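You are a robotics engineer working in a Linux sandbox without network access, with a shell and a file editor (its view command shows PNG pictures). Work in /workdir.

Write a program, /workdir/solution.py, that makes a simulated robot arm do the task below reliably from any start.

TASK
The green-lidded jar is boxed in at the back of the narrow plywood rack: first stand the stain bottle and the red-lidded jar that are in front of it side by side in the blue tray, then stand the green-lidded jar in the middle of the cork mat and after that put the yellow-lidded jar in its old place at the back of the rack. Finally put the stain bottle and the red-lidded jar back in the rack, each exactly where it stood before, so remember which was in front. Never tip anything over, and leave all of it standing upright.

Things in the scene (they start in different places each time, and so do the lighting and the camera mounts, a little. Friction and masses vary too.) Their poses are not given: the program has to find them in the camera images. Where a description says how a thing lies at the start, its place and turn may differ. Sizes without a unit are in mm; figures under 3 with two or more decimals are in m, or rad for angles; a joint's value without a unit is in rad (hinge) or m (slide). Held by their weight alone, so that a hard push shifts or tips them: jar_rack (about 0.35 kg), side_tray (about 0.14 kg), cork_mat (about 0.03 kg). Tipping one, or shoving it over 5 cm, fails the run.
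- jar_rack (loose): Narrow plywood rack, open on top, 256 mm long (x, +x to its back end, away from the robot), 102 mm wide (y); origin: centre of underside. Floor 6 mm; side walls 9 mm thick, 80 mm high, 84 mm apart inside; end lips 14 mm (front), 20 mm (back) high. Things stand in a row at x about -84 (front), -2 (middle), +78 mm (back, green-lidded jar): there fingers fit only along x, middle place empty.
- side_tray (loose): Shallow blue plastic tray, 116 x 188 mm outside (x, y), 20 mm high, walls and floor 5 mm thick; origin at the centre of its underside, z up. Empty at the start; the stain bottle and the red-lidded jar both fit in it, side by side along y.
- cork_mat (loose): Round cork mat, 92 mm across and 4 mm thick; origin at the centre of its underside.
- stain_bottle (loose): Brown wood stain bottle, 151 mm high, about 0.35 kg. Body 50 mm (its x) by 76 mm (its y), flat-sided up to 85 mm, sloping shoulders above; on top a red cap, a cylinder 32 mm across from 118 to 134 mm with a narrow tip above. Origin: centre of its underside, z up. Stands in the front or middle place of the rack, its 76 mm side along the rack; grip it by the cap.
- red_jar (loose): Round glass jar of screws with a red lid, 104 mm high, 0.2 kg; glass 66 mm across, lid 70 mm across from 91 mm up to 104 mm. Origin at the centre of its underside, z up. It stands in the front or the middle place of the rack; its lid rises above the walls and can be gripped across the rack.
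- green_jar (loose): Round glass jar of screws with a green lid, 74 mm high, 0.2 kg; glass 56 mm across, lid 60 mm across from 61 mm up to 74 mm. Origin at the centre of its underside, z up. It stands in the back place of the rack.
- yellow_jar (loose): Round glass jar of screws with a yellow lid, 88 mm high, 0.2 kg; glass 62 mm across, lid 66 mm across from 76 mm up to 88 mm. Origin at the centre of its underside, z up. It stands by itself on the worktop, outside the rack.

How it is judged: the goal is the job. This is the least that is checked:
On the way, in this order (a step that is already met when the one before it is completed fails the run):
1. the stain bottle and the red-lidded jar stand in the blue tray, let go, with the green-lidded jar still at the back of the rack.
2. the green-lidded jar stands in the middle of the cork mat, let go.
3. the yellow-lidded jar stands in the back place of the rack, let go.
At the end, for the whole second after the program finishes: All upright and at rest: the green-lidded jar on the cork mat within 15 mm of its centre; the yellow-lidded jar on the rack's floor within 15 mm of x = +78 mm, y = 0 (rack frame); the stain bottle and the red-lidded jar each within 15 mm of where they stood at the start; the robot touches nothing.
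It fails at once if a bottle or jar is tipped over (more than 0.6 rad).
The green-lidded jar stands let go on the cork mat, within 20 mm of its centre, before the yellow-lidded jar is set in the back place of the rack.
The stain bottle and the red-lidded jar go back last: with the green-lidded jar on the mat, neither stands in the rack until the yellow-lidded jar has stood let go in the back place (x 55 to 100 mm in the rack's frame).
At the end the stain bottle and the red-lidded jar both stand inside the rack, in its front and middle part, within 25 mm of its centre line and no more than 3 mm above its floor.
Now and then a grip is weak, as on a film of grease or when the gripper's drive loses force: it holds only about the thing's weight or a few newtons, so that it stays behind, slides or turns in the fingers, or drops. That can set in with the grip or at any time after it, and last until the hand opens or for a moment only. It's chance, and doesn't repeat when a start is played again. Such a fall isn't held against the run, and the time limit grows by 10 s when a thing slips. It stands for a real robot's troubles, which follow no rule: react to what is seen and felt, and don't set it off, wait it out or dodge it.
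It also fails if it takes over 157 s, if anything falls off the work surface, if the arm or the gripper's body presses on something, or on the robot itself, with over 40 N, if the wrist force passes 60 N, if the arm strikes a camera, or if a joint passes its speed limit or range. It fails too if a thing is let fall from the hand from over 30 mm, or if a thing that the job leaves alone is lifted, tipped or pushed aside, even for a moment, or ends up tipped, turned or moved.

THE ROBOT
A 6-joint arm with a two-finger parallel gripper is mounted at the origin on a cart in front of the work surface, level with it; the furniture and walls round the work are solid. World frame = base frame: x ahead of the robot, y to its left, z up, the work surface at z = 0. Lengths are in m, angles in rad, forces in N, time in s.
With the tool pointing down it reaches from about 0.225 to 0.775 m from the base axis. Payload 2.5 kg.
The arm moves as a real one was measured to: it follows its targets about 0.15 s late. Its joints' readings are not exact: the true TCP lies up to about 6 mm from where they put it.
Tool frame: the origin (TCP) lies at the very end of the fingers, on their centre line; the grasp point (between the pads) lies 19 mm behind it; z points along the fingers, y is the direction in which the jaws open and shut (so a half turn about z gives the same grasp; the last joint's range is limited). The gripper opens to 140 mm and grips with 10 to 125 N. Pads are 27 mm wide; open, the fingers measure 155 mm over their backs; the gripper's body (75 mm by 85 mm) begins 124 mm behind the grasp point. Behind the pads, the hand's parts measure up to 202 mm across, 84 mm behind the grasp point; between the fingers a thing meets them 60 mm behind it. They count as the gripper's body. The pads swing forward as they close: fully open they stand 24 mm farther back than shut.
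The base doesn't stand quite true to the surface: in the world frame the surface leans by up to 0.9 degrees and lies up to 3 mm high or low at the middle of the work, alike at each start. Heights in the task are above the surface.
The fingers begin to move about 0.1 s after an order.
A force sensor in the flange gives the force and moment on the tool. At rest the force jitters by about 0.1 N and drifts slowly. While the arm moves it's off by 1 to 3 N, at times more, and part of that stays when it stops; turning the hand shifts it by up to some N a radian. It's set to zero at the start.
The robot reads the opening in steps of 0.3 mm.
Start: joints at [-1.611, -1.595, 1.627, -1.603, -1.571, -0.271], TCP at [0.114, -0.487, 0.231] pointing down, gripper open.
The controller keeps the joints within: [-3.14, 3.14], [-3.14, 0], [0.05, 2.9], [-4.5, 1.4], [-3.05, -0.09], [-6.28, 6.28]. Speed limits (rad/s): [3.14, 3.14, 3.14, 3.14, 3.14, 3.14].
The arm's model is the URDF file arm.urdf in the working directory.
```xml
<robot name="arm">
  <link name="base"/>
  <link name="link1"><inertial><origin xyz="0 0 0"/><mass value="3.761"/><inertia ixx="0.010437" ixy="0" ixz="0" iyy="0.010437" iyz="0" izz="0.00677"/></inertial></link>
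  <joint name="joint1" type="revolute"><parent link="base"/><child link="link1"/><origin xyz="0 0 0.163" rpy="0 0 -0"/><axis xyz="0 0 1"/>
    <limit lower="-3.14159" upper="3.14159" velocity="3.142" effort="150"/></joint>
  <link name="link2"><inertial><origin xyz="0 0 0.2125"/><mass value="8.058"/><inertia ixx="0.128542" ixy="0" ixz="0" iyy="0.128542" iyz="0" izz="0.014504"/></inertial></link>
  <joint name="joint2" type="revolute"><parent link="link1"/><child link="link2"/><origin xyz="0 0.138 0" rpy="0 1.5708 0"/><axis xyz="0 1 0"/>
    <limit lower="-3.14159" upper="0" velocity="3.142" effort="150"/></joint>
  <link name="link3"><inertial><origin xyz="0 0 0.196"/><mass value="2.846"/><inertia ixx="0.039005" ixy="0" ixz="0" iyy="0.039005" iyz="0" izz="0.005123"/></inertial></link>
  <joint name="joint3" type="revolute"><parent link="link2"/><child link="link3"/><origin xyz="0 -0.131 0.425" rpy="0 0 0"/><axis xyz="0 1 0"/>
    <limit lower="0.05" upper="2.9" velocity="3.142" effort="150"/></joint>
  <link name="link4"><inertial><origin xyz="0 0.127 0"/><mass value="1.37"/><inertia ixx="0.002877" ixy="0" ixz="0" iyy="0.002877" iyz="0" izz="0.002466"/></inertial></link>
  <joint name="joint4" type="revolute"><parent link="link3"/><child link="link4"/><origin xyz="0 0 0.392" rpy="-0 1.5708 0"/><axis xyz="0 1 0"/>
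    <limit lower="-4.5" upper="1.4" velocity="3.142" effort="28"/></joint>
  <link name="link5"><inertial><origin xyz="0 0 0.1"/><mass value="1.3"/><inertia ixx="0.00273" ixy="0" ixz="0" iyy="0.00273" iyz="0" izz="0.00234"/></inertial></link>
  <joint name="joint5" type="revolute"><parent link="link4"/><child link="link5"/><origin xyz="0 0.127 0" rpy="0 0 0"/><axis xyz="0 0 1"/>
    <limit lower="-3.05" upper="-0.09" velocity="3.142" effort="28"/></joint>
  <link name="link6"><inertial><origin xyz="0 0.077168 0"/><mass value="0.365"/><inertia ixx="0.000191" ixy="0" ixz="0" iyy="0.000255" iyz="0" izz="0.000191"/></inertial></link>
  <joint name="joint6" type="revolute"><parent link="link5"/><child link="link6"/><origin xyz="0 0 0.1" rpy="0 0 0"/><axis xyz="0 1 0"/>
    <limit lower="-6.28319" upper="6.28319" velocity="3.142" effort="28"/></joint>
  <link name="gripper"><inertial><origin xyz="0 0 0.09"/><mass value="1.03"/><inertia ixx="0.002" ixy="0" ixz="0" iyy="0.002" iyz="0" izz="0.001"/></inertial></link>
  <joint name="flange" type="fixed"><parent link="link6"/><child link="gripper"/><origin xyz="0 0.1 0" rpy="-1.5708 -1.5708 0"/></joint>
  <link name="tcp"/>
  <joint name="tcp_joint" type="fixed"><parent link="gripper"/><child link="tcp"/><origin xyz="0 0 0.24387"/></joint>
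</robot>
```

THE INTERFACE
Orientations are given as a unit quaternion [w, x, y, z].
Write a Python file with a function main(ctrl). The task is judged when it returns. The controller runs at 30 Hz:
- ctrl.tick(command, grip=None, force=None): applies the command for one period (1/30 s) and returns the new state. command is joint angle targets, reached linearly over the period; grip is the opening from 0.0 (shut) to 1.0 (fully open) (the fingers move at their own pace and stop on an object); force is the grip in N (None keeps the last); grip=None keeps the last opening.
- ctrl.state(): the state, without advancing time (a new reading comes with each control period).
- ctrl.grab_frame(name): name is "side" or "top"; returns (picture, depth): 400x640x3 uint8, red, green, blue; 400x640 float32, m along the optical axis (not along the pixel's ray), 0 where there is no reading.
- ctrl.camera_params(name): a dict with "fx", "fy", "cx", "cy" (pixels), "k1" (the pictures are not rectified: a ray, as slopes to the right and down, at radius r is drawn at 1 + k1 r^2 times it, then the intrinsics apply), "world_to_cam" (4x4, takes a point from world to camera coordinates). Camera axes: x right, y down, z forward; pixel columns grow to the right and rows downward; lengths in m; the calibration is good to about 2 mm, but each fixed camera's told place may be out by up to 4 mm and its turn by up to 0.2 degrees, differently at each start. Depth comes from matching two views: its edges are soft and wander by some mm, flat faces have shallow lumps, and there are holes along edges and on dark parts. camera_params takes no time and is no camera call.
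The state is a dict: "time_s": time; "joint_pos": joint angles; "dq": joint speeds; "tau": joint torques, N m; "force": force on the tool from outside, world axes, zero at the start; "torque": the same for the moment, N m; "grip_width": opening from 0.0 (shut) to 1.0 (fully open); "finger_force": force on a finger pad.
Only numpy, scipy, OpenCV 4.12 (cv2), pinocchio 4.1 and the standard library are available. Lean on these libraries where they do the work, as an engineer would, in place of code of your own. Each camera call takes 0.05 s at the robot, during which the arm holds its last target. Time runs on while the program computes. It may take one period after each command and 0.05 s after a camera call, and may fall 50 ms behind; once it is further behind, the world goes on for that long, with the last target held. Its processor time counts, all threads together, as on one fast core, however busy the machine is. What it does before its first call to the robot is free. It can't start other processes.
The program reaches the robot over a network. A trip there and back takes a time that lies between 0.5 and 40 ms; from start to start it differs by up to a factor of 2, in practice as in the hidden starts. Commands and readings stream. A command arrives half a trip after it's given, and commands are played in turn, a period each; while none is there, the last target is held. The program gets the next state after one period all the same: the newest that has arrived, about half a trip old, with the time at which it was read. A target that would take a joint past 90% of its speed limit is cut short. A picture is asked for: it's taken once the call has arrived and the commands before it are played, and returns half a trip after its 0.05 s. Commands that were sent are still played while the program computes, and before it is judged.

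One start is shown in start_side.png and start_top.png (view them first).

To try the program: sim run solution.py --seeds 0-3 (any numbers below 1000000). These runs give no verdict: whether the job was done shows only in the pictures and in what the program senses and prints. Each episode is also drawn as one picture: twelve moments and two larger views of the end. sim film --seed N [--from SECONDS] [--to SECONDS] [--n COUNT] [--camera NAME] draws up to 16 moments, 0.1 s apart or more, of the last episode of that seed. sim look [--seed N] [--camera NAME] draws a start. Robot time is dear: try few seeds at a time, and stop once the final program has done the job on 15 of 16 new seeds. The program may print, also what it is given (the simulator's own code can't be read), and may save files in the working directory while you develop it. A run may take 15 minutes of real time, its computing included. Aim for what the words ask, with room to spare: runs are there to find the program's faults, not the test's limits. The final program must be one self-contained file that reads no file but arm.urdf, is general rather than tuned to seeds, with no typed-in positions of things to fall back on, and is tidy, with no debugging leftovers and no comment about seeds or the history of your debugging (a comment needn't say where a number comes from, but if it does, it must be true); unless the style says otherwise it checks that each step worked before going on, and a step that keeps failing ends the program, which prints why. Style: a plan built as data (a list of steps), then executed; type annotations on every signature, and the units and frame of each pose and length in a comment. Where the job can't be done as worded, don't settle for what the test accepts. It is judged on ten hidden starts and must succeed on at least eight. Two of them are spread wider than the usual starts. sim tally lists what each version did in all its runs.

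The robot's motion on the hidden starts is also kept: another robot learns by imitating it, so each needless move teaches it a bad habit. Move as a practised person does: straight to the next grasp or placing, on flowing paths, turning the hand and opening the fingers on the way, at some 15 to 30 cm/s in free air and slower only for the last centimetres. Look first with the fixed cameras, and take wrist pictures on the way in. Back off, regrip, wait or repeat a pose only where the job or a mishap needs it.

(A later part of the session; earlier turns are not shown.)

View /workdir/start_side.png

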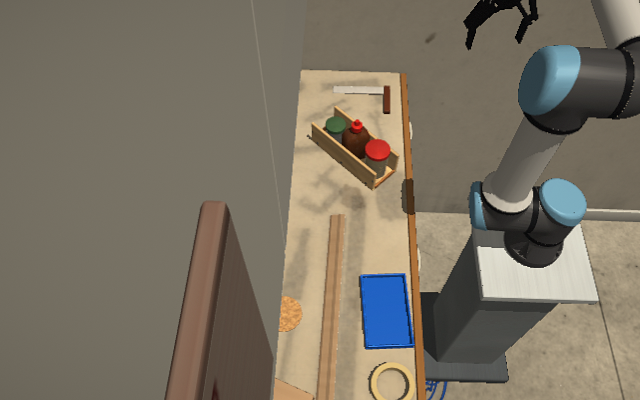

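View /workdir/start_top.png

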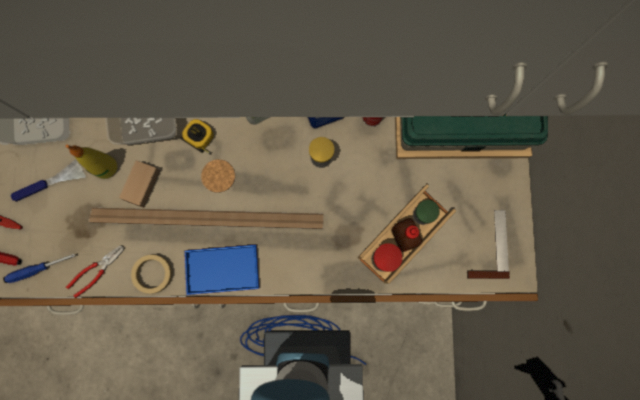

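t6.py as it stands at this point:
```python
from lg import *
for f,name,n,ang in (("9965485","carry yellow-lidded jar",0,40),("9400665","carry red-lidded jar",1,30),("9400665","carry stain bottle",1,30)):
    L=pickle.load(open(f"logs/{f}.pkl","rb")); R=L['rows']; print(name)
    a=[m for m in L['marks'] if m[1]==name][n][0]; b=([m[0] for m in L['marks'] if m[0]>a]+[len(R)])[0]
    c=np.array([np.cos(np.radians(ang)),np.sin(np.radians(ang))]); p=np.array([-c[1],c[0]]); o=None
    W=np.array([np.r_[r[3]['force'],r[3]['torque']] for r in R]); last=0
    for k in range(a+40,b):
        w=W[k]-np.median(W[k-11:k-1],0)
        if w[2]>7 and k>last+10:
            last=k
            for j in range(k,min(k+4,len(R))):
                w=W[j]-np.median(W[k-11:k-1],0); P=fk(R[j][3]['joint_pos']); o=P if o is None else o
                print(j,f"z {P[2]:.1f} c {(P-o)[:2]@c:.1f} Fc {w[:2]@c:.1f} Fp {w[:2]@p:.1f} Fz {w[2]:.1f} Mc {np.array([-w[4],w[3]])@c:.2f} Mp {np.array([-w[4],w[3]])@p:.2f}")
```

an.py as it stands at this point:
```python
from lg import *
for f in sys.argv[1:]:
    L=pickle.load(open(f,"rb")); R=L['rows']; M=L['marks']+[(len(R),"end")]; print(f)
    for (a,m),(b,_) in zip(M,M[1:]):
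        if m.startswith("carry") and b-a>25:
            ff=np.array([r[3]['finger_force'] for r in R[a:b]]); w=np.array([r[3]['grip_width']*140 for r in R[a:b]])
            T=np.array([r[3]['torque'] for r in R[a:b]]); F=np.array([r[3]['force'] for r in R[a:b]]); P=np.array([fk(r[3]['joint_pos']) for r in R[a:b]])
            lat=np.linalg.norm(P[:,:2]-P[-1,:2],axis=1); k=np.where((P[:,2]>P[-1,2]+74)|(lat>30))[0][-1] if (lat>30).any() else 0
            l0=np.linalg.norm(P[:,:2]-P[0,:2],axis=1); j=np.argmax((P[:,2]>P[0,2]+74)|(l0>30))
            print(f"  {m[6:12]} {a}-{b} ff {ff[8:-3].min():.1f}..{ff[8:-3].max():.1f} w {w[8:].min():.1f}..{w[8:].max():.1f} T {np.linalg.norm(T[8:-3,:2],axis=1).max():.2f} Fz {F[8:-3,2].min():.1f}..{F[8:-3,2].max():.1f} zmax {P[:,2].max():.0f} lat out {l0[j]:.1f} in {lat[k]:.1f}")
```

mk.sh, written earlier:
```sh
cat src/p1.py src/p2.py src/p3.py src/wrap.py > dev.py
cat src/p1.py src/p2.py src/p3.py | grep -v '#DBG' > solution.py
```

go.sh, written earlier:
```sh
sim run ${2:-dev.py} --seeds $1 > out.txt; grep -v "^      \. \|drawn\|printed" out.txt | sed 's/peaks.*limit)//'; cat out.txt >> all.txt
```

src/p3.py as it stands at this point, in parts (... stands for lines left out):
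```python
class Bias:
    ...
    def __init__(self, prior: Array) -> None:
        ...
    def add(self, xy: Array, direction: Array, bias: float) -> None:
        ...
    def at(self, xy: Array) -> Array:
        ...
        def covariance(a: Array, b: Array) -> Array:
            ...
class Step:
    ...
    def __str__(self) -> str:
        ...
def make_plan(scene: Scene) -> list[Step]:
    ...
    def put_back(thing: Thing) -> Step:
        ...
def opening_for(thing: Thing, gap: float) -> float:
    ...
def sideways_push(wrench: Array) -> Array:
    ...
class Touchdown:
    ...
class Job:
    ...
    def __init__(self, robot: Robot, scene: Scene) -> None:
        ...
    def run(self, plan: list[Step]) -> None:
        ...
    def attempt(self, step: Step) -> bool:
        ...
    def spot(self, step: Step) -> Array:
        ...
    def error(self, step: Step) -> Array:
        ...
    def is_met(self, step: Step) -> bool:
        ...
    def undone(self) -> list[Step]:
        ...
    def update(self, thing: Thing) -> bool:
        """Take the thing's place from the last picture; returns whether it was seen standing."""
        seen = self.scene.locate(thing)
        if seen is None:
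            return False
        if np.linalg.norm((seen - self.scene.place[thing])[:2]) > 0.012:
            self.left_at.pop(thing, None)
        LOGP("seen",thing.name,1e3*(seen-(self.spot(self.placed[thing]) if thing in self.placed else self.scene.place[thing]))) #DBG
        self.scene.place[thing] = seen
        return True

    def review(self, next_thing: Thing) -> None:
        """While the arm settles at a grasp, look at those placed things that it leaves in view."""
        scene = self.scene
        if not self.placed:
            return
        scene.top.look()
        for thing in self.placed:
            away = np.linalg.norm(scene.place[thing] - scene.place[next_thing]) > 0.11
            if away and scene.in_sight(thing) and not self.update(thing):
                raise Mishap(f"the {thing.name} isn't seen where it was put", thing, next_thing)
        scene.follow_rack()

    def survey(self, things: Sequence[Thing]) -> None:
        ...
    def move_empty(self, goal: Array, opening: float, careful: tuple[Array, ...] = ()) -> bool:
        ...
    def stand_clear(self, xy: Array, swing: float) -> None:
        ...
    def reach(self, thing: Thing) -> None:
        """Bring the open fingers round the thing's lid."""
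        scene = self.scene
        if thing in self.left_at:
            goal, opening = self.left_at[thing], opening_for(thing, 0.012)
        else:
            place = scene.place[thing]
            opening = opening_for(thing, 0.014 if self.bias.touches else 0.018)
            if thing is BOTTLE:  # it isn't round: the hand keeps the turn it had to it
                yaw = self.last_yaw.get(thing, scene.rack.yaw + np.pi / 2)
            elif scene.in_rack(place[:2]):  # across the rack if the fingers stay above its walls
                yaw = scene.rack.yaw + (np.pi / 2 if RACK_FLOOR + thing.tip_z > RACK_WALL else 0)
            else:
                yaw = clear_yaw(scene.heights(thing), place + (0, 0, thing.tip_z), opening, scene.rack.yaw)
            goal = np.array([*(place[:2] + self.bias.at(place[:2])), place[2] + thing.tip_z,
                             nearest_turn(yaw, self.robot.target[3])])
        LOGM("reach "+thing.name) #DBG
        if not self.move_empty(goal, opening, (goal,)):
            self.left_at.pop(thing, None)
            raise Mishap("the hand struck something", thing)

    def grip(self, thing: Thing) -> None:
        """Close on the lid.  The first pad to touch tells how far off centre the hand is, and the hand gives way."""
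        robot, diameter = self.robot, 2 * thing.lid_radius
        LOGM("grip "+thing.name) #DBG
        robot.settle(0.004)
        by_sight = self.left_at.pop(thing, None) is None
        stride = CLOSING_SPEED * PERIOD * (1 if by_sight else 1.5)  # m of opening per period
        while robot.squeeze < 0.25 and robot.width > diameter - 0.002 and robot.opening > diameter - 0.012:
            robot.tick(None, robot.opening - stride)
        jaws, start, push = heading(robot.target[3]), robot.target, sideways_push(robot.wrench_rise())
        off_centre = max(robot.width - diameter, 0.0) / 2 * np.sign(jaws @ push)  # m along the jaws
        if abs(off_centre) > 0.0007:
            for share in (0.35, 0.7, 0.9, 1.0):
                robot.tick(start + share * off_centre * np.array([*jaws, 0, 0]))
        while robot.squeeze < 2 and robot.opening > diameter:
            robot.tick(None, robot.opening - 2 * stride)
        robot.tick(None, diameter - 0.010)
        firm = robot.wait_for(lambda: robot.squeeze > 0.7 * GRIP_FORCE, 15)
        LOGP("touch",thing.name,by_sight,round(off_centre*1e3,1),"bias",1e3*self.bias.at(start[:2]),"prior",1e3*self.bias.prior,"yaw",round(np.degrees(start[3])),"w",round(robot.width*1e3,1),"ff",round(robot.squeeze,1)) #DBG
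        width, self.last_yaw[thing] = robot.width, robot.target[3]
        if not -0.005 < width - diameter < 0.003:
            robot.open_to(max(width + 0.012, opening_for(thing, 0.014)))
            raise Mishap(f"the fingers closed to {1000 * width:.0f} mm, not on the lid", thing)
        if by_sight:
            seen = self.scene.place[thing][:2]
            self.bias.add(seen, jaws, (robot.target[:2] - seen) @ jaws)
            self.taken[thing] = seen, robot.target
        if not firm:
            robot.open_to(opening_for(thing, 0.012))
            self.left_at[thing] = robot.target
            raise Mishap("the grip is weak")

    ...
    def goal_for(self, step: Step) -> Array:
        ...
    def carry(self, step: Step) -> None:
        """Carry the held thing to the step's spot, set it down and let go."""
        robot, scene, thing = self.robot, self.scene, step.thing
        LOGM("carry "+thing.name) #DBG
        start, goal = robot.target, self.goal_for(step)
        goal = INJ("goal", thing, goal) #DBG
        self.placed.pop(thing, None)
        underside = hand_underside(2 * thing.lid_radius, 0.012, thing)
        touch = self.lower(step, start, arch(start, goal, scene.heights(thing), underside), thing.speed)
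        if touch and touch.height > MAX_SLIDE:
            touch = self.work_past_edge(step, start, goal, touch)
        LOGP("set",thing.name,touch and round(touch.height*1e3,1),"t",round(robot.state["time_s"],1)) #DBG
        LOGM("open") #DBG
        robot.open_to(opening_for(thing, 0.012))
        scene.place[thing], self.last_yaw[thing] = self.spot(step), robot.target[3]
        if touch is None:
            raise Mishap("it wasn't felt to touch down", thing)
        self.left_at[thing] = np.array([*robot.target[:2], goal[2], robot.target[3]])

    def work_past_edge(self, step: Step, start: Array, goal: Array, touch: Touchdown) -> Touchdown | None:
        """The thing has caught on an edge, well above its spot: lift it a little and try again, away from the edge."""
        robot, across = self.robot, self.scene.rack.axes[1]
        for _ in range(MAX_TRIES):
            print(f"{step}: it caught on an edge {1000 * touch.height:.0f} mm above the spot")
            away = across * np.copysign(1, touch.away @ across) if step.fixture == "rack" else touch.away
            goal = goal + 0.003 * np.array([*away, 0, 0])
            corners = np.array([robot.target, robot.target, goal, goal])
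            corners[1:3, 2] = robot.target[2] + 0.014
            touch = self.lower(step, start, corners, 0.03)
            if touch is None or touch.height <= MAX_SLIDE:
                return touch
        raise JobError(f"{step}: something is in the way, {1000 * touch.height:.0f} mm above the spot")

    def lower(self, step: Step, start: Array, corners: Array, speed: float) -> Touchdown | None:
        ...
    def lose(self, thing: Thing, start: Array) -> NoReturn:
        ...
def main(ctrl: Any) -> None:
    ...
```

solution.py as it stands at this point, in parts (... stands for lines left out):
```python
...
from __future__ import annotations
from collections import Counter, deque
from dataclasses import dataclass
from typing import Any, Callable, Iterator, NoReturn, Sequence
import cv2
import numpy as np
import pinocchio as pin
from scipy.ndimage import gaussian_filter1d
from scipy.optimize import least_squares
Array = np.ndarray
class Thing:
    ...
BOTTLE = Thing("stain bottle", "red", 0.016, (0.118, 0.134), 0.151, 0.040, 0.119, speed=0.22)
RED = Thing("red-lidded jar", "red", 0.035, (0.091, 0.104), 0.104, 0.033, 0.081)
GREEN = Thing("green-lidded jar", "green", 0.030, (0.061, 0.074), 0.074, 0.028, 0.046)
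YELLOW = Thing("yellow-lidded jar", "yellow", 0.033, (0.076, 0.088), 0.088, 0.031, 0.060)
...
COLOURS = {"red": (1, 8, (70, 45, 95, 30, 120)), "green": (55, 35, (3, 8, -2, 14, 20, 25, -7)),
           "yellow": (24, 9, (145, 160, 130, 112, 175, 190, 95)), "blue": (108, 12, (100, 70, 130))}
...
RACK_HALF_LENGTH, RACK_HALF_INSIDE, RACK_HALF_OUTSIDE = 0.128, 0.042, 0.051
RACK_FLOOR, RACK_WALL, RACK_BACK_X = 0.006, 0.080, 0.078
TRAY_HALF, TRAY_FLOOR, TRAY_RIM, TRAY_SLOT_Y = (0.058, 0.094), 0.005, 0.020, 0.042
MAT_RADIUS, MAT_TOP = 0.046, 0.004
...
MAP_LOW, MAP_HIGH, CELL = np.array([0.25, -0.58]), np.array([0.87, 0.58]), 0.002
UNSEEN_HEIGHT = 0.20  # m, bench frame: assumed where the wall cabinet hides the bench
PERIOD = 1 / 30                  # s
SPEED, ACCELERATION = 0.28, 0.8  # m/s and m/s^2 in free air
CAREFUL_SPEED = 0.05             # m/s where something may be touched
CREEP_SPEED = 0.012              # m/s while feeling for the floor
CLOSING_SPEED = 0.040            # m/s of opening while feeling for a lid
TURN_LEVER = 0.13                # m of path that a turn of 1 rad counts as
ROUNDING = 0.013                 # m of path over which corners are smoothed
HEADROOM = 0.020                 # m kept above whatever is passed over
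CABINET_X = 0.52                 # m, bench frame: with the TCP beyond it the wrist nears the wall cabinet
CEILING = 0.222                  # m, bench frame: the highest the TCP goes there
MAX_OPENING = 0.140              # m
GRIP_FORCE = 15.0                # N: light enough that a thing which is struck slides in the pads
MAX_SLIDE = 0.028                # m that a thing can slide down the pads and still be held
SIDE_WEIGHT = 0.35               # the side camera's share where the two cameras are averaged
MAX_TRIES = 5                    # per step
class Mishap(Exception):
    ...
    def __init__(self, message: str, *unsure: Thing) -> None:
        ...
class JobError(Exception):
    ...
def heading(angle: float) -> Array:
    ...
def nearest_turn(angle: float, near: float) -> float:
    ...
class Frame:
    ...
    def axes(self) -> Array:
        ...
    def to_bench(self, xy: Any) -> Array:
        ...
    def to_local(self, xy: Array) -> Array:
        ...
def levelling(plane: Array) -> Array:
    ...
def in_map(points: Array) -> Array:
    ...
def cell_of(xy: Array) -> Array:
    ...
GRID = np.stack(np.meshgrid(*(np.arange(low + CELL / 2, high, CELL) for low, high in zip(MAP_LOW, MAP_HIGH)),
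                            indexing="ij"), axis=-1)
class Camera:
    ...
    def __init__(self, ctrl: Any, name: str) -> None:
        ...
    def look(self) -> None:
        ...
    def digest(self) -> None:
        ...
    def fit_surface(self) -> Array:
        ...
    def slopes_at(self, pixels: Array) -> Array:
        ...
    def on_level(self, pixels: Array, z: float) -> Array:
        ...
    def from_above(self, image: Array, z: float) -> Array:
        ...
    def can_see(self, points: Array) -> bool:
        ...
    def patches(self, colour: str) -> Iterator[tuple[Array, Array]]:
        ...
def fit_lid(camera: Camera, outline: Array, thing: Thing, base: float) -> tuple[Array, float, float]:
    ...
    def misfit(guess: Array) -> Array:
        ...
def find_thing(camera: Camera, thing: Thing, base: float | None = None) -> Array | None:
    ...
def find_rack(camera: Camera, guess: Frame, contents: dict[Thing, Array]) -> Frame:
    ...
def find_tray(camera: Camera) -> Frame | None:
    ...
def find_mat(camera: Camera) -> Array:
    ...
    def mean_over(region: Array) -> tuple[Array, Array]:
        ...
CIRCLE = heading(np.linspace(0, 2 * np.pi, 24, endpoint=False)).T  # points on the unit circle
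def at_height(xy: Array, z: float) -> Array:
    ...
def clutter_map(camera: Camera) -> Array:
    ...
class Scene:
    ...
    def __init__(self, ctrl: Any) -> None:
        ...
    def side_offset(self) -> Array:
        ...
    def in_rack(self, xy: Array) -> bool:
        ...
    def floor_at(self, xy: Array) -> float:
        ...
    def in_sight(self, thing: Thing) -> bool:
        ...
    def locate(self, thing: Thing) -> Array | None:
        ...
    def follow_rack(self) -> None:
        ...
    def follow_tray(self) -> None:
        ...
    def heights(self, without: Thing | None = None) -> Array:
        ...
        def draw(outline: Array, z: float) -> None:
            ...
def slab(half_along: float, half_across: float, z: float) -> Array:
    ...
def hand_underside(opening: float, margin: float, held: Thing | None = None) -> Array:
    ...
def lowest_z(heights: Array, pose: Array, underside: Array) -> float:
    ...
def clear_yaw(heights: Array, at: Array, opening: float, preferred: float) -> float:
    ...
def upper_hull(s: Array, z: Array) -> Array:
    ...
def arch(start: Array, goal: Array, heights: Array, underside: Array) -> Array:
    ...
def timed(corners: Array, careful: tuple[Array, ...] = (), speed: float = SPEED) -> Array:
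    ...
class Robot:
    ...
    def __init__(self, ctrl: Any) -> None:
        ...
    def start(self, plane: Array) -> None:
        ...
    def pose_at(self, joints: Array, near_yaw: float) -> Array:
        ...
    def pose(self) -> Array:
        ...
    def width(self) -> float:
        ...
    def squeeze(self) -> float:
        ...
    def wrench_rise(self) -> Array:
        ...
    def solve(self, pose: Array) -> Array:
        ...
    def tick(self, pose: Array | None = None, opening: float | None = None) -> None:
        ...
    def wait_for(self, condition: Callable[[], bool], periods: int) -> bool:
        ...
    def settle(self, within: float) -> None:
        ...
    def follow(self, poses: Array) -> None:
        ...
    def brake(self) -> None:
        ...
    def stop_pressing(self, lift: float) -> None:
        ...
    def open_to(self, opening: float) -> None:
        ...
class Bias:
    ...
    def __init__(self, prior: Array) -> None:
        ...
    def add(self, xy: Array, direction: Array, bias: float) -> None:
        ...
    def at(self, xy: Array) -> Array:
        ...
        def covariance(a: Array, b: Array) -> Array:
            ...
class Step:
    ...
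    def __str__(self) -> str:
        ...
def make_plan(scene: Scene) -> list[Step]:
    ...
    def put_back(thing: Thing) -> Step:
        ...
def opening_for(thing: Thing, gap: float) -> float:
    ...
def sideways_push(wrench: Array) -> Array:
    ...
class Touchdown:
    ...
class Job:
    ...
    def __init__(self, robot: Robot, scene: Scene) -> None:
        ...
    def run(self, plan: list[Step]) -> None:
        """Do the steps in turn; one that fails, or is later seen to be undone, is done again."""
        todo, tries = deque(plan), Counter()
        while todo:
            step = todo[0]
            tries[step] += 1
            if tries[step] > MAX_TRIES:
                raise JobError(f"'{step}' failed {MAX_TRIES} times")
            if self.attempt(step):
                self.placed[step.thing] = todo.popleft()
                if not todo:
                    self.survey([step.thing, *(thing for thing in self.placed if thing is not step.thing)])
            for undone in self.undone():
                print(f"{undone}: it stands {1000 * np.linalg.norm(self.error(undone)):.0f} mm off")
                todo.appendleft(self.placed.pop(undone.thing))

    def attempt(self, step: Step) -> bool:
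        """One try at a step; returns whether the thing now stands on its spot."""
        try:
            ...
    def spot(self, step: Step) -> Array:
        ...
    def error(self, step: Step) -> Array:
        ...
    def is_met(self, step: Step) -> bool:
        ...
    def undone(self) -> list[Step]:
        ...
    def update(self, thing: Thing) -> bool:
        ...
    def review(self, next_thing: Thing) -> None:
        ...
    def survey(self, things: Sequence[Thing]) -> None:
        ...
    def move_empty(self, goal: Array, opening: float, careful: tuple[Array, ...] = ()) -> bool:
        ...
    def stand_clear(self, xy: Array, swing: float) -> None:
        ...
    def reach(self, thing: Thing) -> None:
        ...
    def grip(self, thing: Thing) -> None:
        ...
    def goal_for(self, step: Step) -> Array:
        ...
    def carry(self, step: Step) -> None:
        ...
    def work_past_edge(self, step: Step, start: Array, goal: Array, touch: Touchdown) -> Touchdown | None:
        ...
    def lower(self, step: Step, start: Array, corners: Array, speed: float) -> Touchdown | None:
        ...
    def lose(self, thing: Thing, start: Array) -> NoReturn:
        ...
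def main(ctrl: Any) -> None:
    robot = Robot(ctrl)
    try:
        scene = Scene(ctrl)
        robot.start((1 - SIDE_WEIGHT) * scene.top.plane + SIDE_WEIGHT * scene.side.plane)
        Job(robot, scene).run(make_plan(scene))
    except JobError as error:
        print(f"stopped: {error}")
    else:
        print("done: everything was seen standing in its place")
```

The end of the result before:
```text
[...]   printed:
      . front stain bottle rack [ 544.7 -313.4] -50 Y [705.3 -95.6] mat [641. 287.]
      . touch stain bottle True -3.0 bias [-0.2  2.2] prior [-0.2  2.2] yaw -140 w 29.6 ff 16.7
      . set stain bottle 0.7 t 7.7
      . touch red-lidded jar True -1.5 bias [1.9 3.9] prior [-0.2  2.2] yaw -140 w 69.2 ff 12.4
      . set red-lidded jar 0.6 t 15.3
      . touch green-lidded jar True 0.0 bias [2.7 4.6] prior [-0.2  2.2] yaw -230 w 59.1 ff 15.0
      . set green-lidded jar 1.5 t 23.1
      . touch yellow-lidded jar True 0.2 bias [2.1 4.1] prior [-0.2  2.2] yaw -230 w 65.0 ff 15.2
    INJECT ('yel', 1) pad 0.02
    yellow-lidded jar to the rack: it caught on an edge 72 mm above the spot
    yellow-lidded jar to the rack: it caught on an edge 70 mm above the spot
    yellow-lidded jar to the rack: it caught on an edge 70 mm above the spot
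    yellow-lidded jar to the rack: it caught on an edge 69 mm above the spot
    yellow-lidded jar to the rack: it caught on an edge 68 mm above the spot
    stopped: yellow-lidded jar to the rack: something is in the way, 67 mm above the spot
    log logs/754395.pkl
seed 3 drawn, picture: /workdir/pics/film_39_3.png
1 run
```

```bash
cd /workdir; sed -i 's/for f,name,n,ang in .*/for f,name,n,ang in (("754395","carry yellow-lidded jar",0,40),):/' t6.py; python3 t6.py
```

```text
carry yellow-lidded jar
840 z 144.6 c 0.0 Fc 3.5 Fp 2.2 Fz 14.7 Mc 1.18 Mp 0.72
841 z 143.6 c 0.1 Fc 3.8 Fp 2.9 Fz 15.0 Mc 1.22 Mp 0.99
842 z 142.2 c 0.1 Fc 3.2 Fp 1.0 Fz 9.2 Mc 0.75 Mp 0.23
843 z 141.3 c -0.1 Fc 0.2 Fp -0.7 Fz 1.8 Mc -0.01 Mp -0.37
861 z 142.6 c 2.2 Fc 3.1 Fp 2.2 Fz 9.3 Mc 0.96 Mp 0.91
862 z 142.1 c 2.5 Fc 3.4 Fp 2.8 Fz 12.3 Mc 1.07 Mp 1.18
863 z 141.5 c 2.6 Fc 3.6 Fp 3.3 Fz 11.7 Mc 0.85 Mp 1.17
864 z 141.2 c 2.6 Fc 2.2 Fp 0.8 Fz 7.0 Mc 0.40 Mp 0.29
881 z 142.1 c 4.8 Fc 2.6 Fp 0.9 Fz 8.1 Mc 0.97 Mp 0.48
882 z 141.5 c 5.2 Fc 3.0 Fp 2.2 Fz 10.1 Mc 1.04 Mp 0.85
883 z 141.0 c 5.4 Fc 2.9 Fp 2.7 Fz 10.5 Mc 0.89 Mp 0.97
884 z 140.8 c 5.4 Fc 1.2 Fp 1.1 Fz 7.0 Mc 0.41 Mp 0.42
902 z 141.3 c 8.1 Fc 3.4 Fp 1.3 Fz 9.1 Mc 0.96 Mp 0.60
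903 z 140.7 c 8.3 Fc 2.9 Fp 2.3 Fz 10.6 Mc 0.95 Mp 0.89
904 z 140.0 c 8.4 Fc 2.5 Fp 1.7 Fz 9.4 Mc 0.70 Mp 0.61
905 z 139.7 c 8.4 Fc 1.7 Fp 0.4 Fz 6.5 Mc 0.38 Mp 0.01
923 z 140.2 c 11.1 Fc 3.0 Fp 1.0 Fz 8.6 Mc 0.96 Mp 0.56
924 z 139.6 c 11.4 Fc 2.8 Fp 2.1 Fz 9.5 Mc 0.91 Mp 0.79
925 z 138.9 c 11.5 Fc 2.4 Fp 1.1 Fz 8.3 Mc 0.69 Mp 0.55
926 z 138.5 c 11.4 Fc 1.6 Fp -0.1 Fz 5.4 Mc 0.40 Mp -0.02
944 z 139.1 c 14.1 Fc 3.1 Fp 1.5 Fz 7.1 Mc 0.94 Mp 0.53
945 z 138.4 c 14.3 Fc 2.4 Fp 1.9 Fz 8.1 Mc 0.86 Mp 0.72
```

```bash
cd /workdir; python3 - <<'E'
s=open('src/p3.py').read()
s=s.replace('''            away = across * np.copysign(1, touch.away @ across) if step.fixture == "rack" else touch.away
            goal = goal + 0.003 * np.array([*away, 0, 0])
''','''            if step.fixture == "rack":  # from a wall's top to about the middle
                shift = across * np.copysign(RACK_HALF_INSIDE - step.thing.radius + 0.001, touch.away @ across)
            else:
                shift = 0.008 * touch.away
            goal = goal + (*shift, 0, 0)
''')
open('src/p3.py','w').write(s)
E
sh mk.sh; (cat dev.py src/inj.py; echo 'FAULTS={("sta",2):("jaw",-.007),("yel",1):("pad",.02),("red",2):("jaw",.014)}') > injA.py;  sim run injA.py --seeds 3 | grep -v "\. touch" | tail -n +12
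```

```text
      . seen red-lidded jar [-1.  -3.6  0. ]
      . seen green-lidded jar [ 0.1 -5.8  0. ]
    INJECT ('yel', 1) pad 0.02
    yellow-lidded jar to the rack: it caught on an edge 72 mm above the spot
    yellow-lidded jar to the rack: it caught on an edge 69 mm above the spot
      . set yellow-lidded jar 1.2 t 33.1
      . seen green-lidded jar [ 0.1 -5.7  0. ]
      . seen yellow-lidded jar [-4.6 -2.8  0. ]
    INJECT ('red', 2) jaw 0.014
    red-lidded jar to the rack: it caught on an edge 72 mm above the spot
      . set red-lidded jar 0.0 t 43.3
      . seen green-lidded jar [ 0.1 -5.7  0. ]
      . seen yellow-lidded jar [-9.1 -6.6  0. ]
      . seen red-lidded jar [-4.4 -2.4  0. ]
    the rack has moved by 7 mm
    INJECT ('sta', 2) jaw -0.007
    stain bottle to the rack: it caught on an edge 72 mm above the spot
    stain bottle to the rack: it caught on an edge 72 mm above the spot
    stain bottle to the rack: it caught on an edge 70 mm above the spot
      . set stain bottle -0.4 t 54.5
      . seen stain bottle [-1.6  0.6  0. ]
      . seen red-lidded jar [0.3 1.8 0. ]
      . seen green-lidded jar [ 0.1 -5.7  0. ]
      . seen yellow-lidded jar [-5.4 -2.8  0. ]
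    done: everything was seen standing in its place
    log logs/1948318.pkl
seed 3 drawn, picture: /workdir/pics/film_40_3.png
1 run
```

```bash
cd /workdir; python3 - <<'E'
s=open('src/p3.py').read()
s=s.replace('''                todo.appendleft(self.placed.pop(undone.thing))
''','''                todo.appendleft(self.placed.pop(undone.thing))
        print("done; seen standing this far from their spots:",
              ", ".join(f"{step.thing.name} {1000 * np.linalg.norm(self.error(step)):.0f} mm"
                        for step in self.placed.values()))
''').replace('''    else:
        print("done: everything was seen standing in its place")
''','')
open('src/p3.py','w').write(s)
E
sh mk.sh; sed -n '/^class Bias/,$p' solution.py | head -150; sh go.sh 100-107 solution.py
```

```text
class Bias:
    """What to add to a place seen by the top camera to bring the hand there (xy, m).

    It starts from the two cameras' average.  Each grasp then measures it along the jaws;
    a Gaussian process (a common part, and one that varies with the arm's pose) spreads that over the bench.
    """

    def __init__(self, prior: Array) -> None:
        self.prior = prior
        self.touches: list[Array] = []  # place (m), direction of the jaws, bias along it less the prior (m)

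    def add(self, xy: Array, direction: Array, bias: float) -> None:
        self.touches.append(np.array([*xy, *direction, bias - self.prior @ direction]))

    def at(self, xy: Array) -> Array:
        if not self.touches:
            return self.prior
        places, directions, values = np.hsplit(np.array(self.touches), [2, 4])

        def covariance(a: Array, b: Array) -> Array:
            return 0.0025 ** 2 + 0.003 ** 2 * np.exp(-np.sum((a - b) ** 2, axis=-1) / (2 * 0.35 ** 2))

        gram = covariance(places[:, None], places) * (directions @ directions.T) + 0.001 ** 2 * np.eye(len(places))
        return self.prior + (covariance(places, xy) * np.linalg.solve(gram, values[:, 0])) @ directions


# ---------------------------------------------------------------- the plan

@dataclass(frozen=True)
class Step:
    """Stand a thing on a spot."""
    thing: Thing
    fixture: str             # "rack", "tray" or "mat"
    xy: tuple[float, float]  # m, in the fixture's frame
    floor: float             # m, bench frame: height of what it will stand on
    jaws: float | None       # rad, in the fixture's frame: heading of the jaws; None for wherever there is room
    tolerance: float         # m: seen farther than this from the spot, it is placed again

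    def __str__(self) -> str:
        return f"{self.thing.name} to the {self.fixture}"


def make_plan(scene: Scene) -> list[Step]:
    """The job as a list of steps."""
    far = -np.copysign(TRAY_SLOT_Y, scene.tray.to_local(scene.rack.xy)[1])  # m, tray frame: y away from the rack
    from_yellow = -scene.mat.to_local(scene.place[YELLOW][:2])  # m, mat frame
    distance = np.linalg.norm(from_yellow)
    middle_of_mat = from_yellow / distance * np.clip(0.083 - distance, 0, 0.004)  # leaves room if that jar is close by

    def put_back(thing: Thing) -> Step:
        x, y = scene.rack.to_local(scene.place[thing][:2])
        play = RACK_HALF_INSIDE - thing.radius  # m; it isn't aimed closer to a wall than half of this
        return Step(thing, "rack", (x, float(np.clip(y, -play / 2, play / 2))), RACK_FLOOR, np.pi / 2, 0.010)

    return [
        Step(scene.front, "tray", (0.0, far), TRAY_FLOOR, 0.0, 0.016),
        Step(scene.middle, "tray", (0.0, -far), TRAY_FLOOR, 0.0, 0.016),
        Step(GREEN, "mat", tuple(middle_of_mat), MAT_TOP, None, 0.010),
        Step(YELLOW, "rack", (RACK_BACK_X, 0.0), RACK_FLOOR, 0.0, 0.010),
        put_back(scene.middle),
        put_back(scene.front),
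    ]


# ---------------------------------------------------------------- doing it

def opening_for(thing: Thing, gap: float) -> float:
    """The opening that leaves `gap` between each pad and the lid (m)."""
    return 2 * (thing.lid_radius + gap)


def sideways_push(wrench: Array) -> Array:
    """Which way the fingers are pushed (unit xy vector), from the moment, which is less noisy than the force."""
    return heading(np.arctan2(wrench[3], -wrench[4]))


@dataclass(frozen=True)
class Touchdown:
    """Where a thing on its way down was stopped."""
    height: float  # m above the spot it was aimed at
    away: Array    # unit xy vector, bench frame, that leads away from the contact


class Job:
    """Carries out a plan.  Hand poses and places are in the bench frame (m, rad)."""

    def __init__(self, robot: Robot, scene: Scene) -> None:
        self.robot, self.scene = robot, scene
        self.bias = Bias(SIDE_WEIGHT * scene.side_offset())
        self.placed: dict[Thing, Step] = {}                # the step that last stood each thing where it is
        self.left_at: dict[Thing, Array] = {}              # hand pose that let it go, unless it has moved since
        self.taken: dict[Thing, tuple[Array, Array]] = {}  # its seen place and the hand pose, at a grasp by sight
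        self.last_yaw: dict[Thing, float] = {}             # of the hand when it last held it

    def run(self, plan: list[Step]) -> None:
        """Do the steps in turn; one that fails, or is later seen to be undone, is done again."""
        todo, tries = deque(plan), Counter()
        while todo:
            step = todo[0]
            tries[step] += 1
            if tries[step] > MAX_TRIES:
                raise JobError(f"'{step}' failed {MAX_TRIES} times")
            if self.attempt(step):
                self.placed[step.thing] = todo.popleft()
                if not todo:
                    self.survey([step.thing, *(thing for thing in self.placed if thing is not step.thing)])
            for undone in self.undone():
                print(f"{undone}: it stands {1000 * np.linalg.norm(self.error(undone)):.0f} mm off")
                todo.appendleft(self.placed.pop(undone.thing))
        print("done; seen standing this far from their spots:",
              ", ".join(f"{step.thing.name} {1000 * np.linalg.norm(self.error(step)):.0f} mm"
                        for step in self.placed.values()))

    def attempt(self, step: Step) -> bool:
        """One try at a step; returns whether the thing now stands on its spot."""
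        try:
            self.reach(step.thing)
            self.review(step.thing)
            if self.undone():
                return False
            self.grip(step.thing)
            self.carry(step)
        except Mishap as mishap:
            print(f"{step}: {mishap}")
            self.survey(mishap.unsure)
            return self.is_met(step)
        return True

    # ---- checking

    def spot(self, step: Step) -> Array:
        """Where the step wants the thing's underside (x, y, z)."""
        return np.array([*getattr(self.scene, step.fixture).to_bench(step.xy), step.floor])

    def error(self, step: Step) -> Array:
        """From the step's spot to where the thing is known to stand (x, y, z)."""
        return self.scene.place[step.thing] - self.spot(step)

    def is_met(self, step: Step) -> bool:
        error = self.error(step)
        return np.linalg.norm(error[:2]) < step.tolerance and error[2] < 0.010

    def undone(self) -> list[Step]:
        """The finished steps whose things are not on their spots."""
        return [step for step in self.placed.values() if not self.is_met(step)]

    def update(self, thing: Thing) -> bool:
        """Take the thing's place from the last picture; returns whether it was seen standing."""
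        seen = self.scene.locate(thing)
        if seen is None:
seed 100: ran (42.84 s, 0.41 s of it while the program computed)
  : {'wrist_N': 15.53, 'joint_speed': 0.34}
    done; seen standing this far from their spots: green-lidded jar 7 mm, yellow-lidded jar 3 mm, stain bottle 1 mm, red-lidded jar 1 mm
seed 101: ran (53.18 s, 0.6 s of it while the program computed)
  : {'wrist_N': 16.2, 'joint_speed': 0.34}
    done; seen standing this far from their spots: green-lidded jar 4 mm, yellow-lidded jar 2 mm, red-lidded jar 1 mm, stain bottle 3 mm
seed 102: ran (47.98 s, 0.33 s of it while the program computed)
  : {'wrist_N': 30.22, 'joint_speed': 0.35}
    done; seen standing this far from their spots: green-lidded jar 3 mm, yellow-lidded jar 1 mm, stain bottle 0 mm, red-lidded jar 0 mm
seed 103: ran (41.36 s, 0.34 s of it while the program computed)
  : {'wrist_N': 39.42, 'joint_speed': 0.47}
    done; seen standing this far from their spots: green-lidded jar 3 mm, yellow-lidded jar 2 mm, stain bottle 1 mm, red-lidded jar 2 mm
seed 104: ran (46.35 s, 0.4 s of it while the program computed)
  : {'wrist_N': 17.17, 'joint_speed': 0.36}
    done; seen standing this far from their spots: green-lidded jar 2 mm, yellow-lidded jar 1 mm, stain bottle 1 mm, red-lidded jar 1 mm
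seed 105: ran (44.13 s, 0.3 s of it while the program computed)
  : {'wrist_N': 22.24, 'joint_speed': 0.45}
    done; seen standing this far from their spots: green-lidded jar 1 mm, yellow-lidded jar 3 mm, stain bottle 1 mm, red-lidded jar 1 mm
seed 106: ran (51.59 s, 0.59 s of it while the program computed)
  : {'wrist_N': 13.36, 'joint_speed': 0.37}
    done; seen standing this far from their spots: green-lidded jar 6 mm, yellow-lidded jar 3 mm, stain bottle 0 mm, red-lidded jar 2 mm
seed 107: ran (51.65 s, 0.72 s of it while the program computed)
  : {'wrist_N': 21.15, 'joint_speed': 0.38}
    done; seen standing this far from their spots: green-lidded jar 7 mm, yellow-lidded jar 1 mm, stain bottle 0 mm, red-lidded jar 0 mm
8 run
```

```bash
cd /workdir; python3 - <<'E'
s=open('src/p3.py').read()
a=s.index("class Bias"); b=s.index("# ---------------------------------------------------------------- the plan")
s=s[:a]+'''class Bias:
    """What to add to a place seen by the top camera to bring the hand there (xy, m, bench frame).

    It starts from the two cameras' average.  Grasps and placings then measure parts of it, and
    a Gaussian process (a common part, and one that varies with the arm's pose) spreads those over the bench.
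    """

    def __init__(self, prior: Array) -> None:
        self.prior = prior
        self.terms: list[Array] = []   # place (m), direction, number of the measurement
        self.values: list[float] = []  # m, one per measurement, less what the prior explains

    def add(self, *terms: tuple[Array, Array, Array]) -> None:
        """Note that, summed over terms (seen place, hand pose, direction), hand less place is the bias that way."""
        self.terms += [np.array([*seen, *direction, len(self.values)]) for seen, _, direction in terms]
        self.values.append(sum((hand[:2] - seen - self.prior) @ direction for seen, hand, direction in terms))

    def at(self, xy: Array) -> Array:
        """The best estimate for the seen place `xy`."""
        if not self.values:
            return self.prior
        places, directions, numbers = np.hsplit(np.array(self.terms), [2, 4])
        sums = (numbers == np.arange(len(self.values))).astype(float)

        def covariance(a: Array, b: Array) -> Array:
            return 0.0025 ** 2 + 0.003 ** 2 * np.exp(-np.sum((a - b) ** 2, axis=-1) / (2 * 0.35 ** 2))

        gram = sums.T @ (covariance(places[:, None], places) * (directions @ directions.T)) @ sums
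        weights = sums @ np.linalg.solve(gram + 0.001 ** 2 * np.eye(len(gram)), self.values)
        return self.prior + (covariance(places, xy) * weights) @ directions


'''+s[b:]
s=s.replace("self.bias.touches","self.bias.values").replace("self.bias.add(seen, jaws, (robot.target[:2] - seen) @ jaws)","self.bias.add((seen, robot.target, jaws))")
s=s.replace('''when it last held it
''','''when it last held it
        self.to_compare: set[Thing] = set()                # set down cleanly in the tray, and not yet seen there
''',1)
s=s.replace('''            self.left_at.pop(thing, None)
        LOGP("seen"''','''            self.left_at.pop(thing, None)
        if thing in self.to_compare and thing in self.left_at:
            self.learn_from_placing(thing, seen[:2])
        self.to_compare.discard(thing)
        LOGP("seen"''')
s=s.replace('''    def review(self''','''    def learn_from_placing(self, thing: Thing, seen: Array) -> None:
        """It stands centred on the jaws that let it go, and as far off across them as when it was taken."""
        hand, (taken_from, taken_with) = self.left_at[thing], self.taken[thing]
        self.bias.add((seen, hand, heading(hand[3])))
        self.bias.add((seen, hand, heading(hand[3] + np.pi / 2)),
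                      (taken_from, taken_with, heading(taken_with[3] - np.pi / 2)))

    def review(self''')
s=s.replace('''goal[2], robot.target[3]])
''','''goal[2], robot.target[3]])
        if step.fixture == "tray" and abs(touch.height) < 0.003:
            self.to_compare.add(thing)
''')
open('src/p3.py','w').write(s)
E
sh mk.sh; sim run dev.py --seeds 100,102,103,107 > out.txt || cat out.txt; grep -v "seen \(red\|stain\|green\|yel\)\|drawn" out.txt; python3 an.py $(grep -o "logs/.*pkl" out.txt)
```

```text
seed 100: ran (42.49 s, 0.33 s of it while the program computed)
  peaks (forces smoothed over 0.04 s; joint_speed as a share of its limit): {'wrist_N': 15.98, 'joint_speed': 0.34}
  printed:
      . front red-lidded jar rack [ 538.  -253.2] -59 Y [661.4 -86.1] mat [633. 219.]
      . touch red-lidded jar True -5.6 bias [1.1 1. ] prior [1.1 1. ] yaw -149 w 68.9 ff 15.2
      . set red-lidded jar 0.1 t 6.7
      . touch stain bottle True -0.0 bias [5.7 3.4] prior [1.1 1. ] yaw -149 w 30.1 ff 13.8
      . set stain bottle -0.0 t 13.3
      . touch green-lidded jar True 0.0 bias [5.1 4.1] prior [1.1 1. ] yaw -239 w 59.1 ff 15.0
      . set green-lidded jar 0.9 t 20.3
      . touch yellow-lidded jar True 0.0 bias [5.  3.5] prior [1.1 1. ] yaw -239 w 65.3 ff 15.0
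      . set yellow-lidded jar 2.9 t 26.3
      . touch stain bottle False 0.0 bias [4.6 3.5] prior [1.1 1. ] yaw -174 w 30.1 ff 15.2
      . set stain bottle 0.4 t 33.0
      . touch red-lidded jar False 0.0 bias [4.  3.7] prior [1.1 1. ] yaw -174 w 69.2 ff 14.9
      . set red-lidded jar 0.2 t 39.0
    done; seen standing this far from their spots: green-lidded jar 7 mm, yellow-lidded jar 4 mm, stain bottle 0 mm, red-lidded jar 1 mm
    log logs/5328123.pkl
seed 102: ran (49.38 s, 0.42 s of it while the program computed)
  peaks (forces smoothed over 0.04 s; joint_speed as a share of its limit): {'wrist_N': 17.95, 'joint_speed': 0.35}
  printed:
      . front red-lidded jar rack [ 529.1 -303.6] -55 Y [646.9 181.3] mat [653.   1.]
      . touch red-lidded jar True -0.4 bias [-1.5 -2.3] prior [-1.5 -2.3] yaw -145 w 68.9 ff 15.1
      . set red-lidded jar -0.2 t 7.3
      . touch stain bottle True -0.5 bias [-1.2 -2.7] prior [-1.5 -2.3] yaw -145 w 29.9 ff 15.1
      . set stain bottle -0.5 t 15.7
      . touch green-lidded jar True -0.0 bias [-1.4 -2.3] prior [-1.5 -2.3] yaw -235 w 59.1 ff 15.1
      . set green-lidded jar -0.4 t 23.0
      . touch yellow-lidded jar True 2.4 bias [-2.6 -1.7] prior [-1.5 -2.3] yaw -235 w 65.3 ff 10.5
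      . set yellow-lidded jar 0.8 t 29.9
      . touch stain bottle False -0.0 bias [-2.9 -1.1] prior [-1.5 -2.3] yaw -179 w 29.6 ff 15.2
      . set stain bottle 0.8 t 38.2
      . touch red-lidded jar False 0.0 bias [-3.1 -0.8] prior [-1.5 -2.3] yaw -179 w 68.9 ff 15.1
      . set red-lidded jar 0.6 t 45.8
    done; seen standing this far from their spots: green-lidded jar 3 mm, yellow-lidded jar 1 mm, stain bottle 0 mm, red-lidded jar 0 mm
    log logs/5324276.pkl
seed 103: ran (42.85 s, 0.27 s of it while the program computed)
  peaks (forces smoothed over 0.04 s; joint_speed as a share of its limit): {'wrist_N': 15.85, 'joint_speed': 0.47}
  printed:
      . front red-lidded jar rack [ 521.4 -231.1] -44 Y [634.7 238.2] mat [663. -83.]
      . touch red-lidded jar True 0.0 bias [-1.2 -1.4] prior [-1.2 -1.4] yaw -134 w 69.2 ff 14.9
      . set red-lidded jar -0.7 t 6.7
      . touch stain bottle True 0.2 bias [ 1.  -3.6] prior [-1.2 -1.4] yaw -134 w 30.1 ff 13.8
      . set stain bottle -0.8 t 13.5
      . touch green-lidded jar True 0.0 bias [ 0.  -2.8] prior [-1.2 -1.4] yaw -224 w 59.1 ff 14.8
      . set green-lidded jar -0.5 t 19.5
      . touch yellow-lidded jar True 0.0 bias [ 0.8 -1.6] prior [-1.2 -1.4] yaw -224 w 65.0 ff 15.1
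      . set yellow-lidded jar 1.9 t 26.7
      . touch stain bottle False 0.0 bias [ 1.2 -2.9] prior [-1.2 -1.4] yaw -178 w 30.1 ff 15.1
      . set stain bottle 1.3 t 33.4
      . touch red-lidded jar False 0.0 bias [ 1.2 -2.4] prior [-1.2 -1.4] yaw -178 w 69.2 ff 14.9
      . set red-lidded jar 1.3 t 39.5
    done; seen standing this far from their spots: green-lidded jar 3 mm, yellow-lidded jar 4 mm, stain bottle 1 mm, red-lidded jar 2 mm
    log logs/5273632.pkl
seed 107: ran (51.44 s, 0.45 s of it while the program computed)
  peaks (forces smoothed over 0.04 s; joint_speed as a share of its limit): {'wrist_N': 21.42, 'joint_speed': 0.38}
  printed:
      . front red-lidded jar rack [ 492.7 -367.1] -52 Y [650.1 122.2] mat [639. 291.]
      . touch red-lidded jar True -2.8 bias [1.2 0.9] prior [1.2 0.9] yaw -142 w 68.9 ff 15.6
      . set red-lidded jar 0.7 t 7.4
      . touch stain bottle True -0.0 bias [3.2 2.6] prior [1.2 0.9] yaw -142 w 30.1 ff 14.6
      . set stain bottle 0.7 t 15.9
      . touch green-lidded jar True 0.0 bias [2.6 3.4] prior [1.2 0.9] yaw -232 w 59.1 ff 15.0
      . set green-lidded jar 0.7 t 24.5
      . touch yellow-lidded jar True 0.0 bias [0.5 2.5] prior [1.2 0.9] yaw -232 w 65.3 ff 15.0
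      . set yellow-lidded jar 0.1 t 31.4
      . touch stain bottle False 0.0 bias [0.5 2.2] prior [1.2 0.9] yaw -184 w 30.1 ff 15.1
      . set stain bottle -0.3 t 40.1
      . touch red-lidded jar False -0.2 bias [0.1 2.5] prior [1.2 0.9] yaw -184 w 69.2 ff 15.0
      . set red-lidded jar -0.2 t 47.8
    done; seen standing this far from their spots: green-lidded jar 5 mm, yellow-lidded jar 2 mm, stain bottle 0 mm, red-lidded jar 0 mm
    log logs/5297400.pkl
4 run
logs/5328123.pkl
  red-li 112-187 ff 15.7..15.7 w 68.9..68.9 T 0.25 Fz -5.3..0.4 zmax 178 lat out 2.9 in 36.9
  stain  288-382 ff 14.8..14.8 w 30.1..30.1 T 0.22 Fz -4.6..0.4 zmax 241 lat out 2.2 in 0.5
  green- 488-591 ff 15.3..15.3 w 59.1..59.1 T 0.26 Fz -3.8..1.6 zmax 151 lat out 2.7 in 35.6
  yellow 691-770 ff 15.3..17.9 w 65.0..65.0 T 0.26 Fz -3.6..0.3 zmax 158 lat out 36.3 in 1.9
  stain  866-968 ff 14.8..14.8 w 30.1..30.1 T 0.24 Fz -4.6..0.5 zmax 240 lat out 0.6 in 1.9
  red-li 1060-1145 ff 15.7..15.7 w 68.9..68.9 T 0.26 Fz -4.9..-0.6 zmax 178 lat out 30.6 in 1.9
logs/5324276.pkl
  red-li 106-205 ff 15.7..15.7 w 68.9..68.9 T 0.25 Fz -4.5..0.6 zmax 183 lat out 2.3 in 34.6
  stain  330-454 ff 14.6..14.7 w 29.9..29.9 T 0.27 Fz -6.3..-0.9 zmax 245 lat out 1.8 in 0.4
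  green- 581-670 ff 15.4..15.5 w 59.1..59.1 T 0.26 Fz -5.0..-0.9 zmax 149 lat out 2.2 in 32.5
  yellow 759-875 ff 15.6..15.7 w 65.0..65.0 T 0.27 Fz -5.9..-0.5 zmax 163 lat out 33.9 in 1.7
  stain  992-1122 ff 14.6..14.7 w 29.6..29.6 T 0.27 Fz -6.1..-1.1 zmax 245 lat out 0.5 in 1.7
  red-li 1238-1346 ff 15.7..15.7 w 68.9..68.9 T 0.26 Fz -5.4..-0.0 zmax 183 lat out 35.3 in 1.8
logs/5273632.pkl
  red-li 109-190 ff 15.7..15.7 w 68.9..68.9 T 0.23 Fz -4.4..0.0 zmax 177 lat out 2.4 in 30.3
  stain  293-392 ff 14.8..15.0 w 30.1..30.1 T 0.47 Fz -5.0..-0.2 zmax 241 lat out 2.2 in 0.1
  green- 497-570 ff 15.3..15.4 w 59.1..59.1 T 0.29 Fz -4.2..-0.3 zmax 143 lat out 2.3 in 34.2
  yellow 672-782 ff 15.5..15.5 w 65.0..65.0 T 0.26 Fz -3.9..0.3 zmax 158 lat out 30.1 in 1.7
  stain  877-982 ff 14.8..14.8 w 30.1..30.1 T 0.25 Fz -5.5..-0.6 zmax 241 lat out 0.2 in 1.3
  red-li 1076-1162 ff 15.7..15.7 w 68.9..68.9 T 0.27 Fz -4.9..-0.4 zmax 177 lat out 30.5 in 1.6
logs/5297400.pkl
  red-li 104-204 ff 15.6..15.6 w 68.9..68.9 T 0.26 Fz -5.4..0.8 zmax 177 lat out 2.4 in 33.3
  stain  332-456 ff 14.8..14.8 w 30.1..30.1 T 0.27 Fz -6.0..-0.3 zmax 239 lat out 2.9 in 0.4
  green- 585-712 ff 15.3..15.3 w 59.1..59.1 T 0.27 Fz -4.9..1.2 zmax 149 lat out 2.1 in 30.0
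  yellow 799-916 ff 15.6..15.6 w 65.0..65.0 T 0.27 Fz -4.8..0.7 zmax 158 lat out 32.3 in 1.7
  stain  1036-1175 ff 14.8..14.9 w 30.1..30.1 T 0.26 Fz -5.8..-1.1 zmax 240 lat out 0.7 in 1.2
  red-li 1293-1405 ff 15.6..15.6 w 68.9..68.9 T 0.24 Fz -4.3..0.3 zmax 177 lat out 33.3 in 1.8
```

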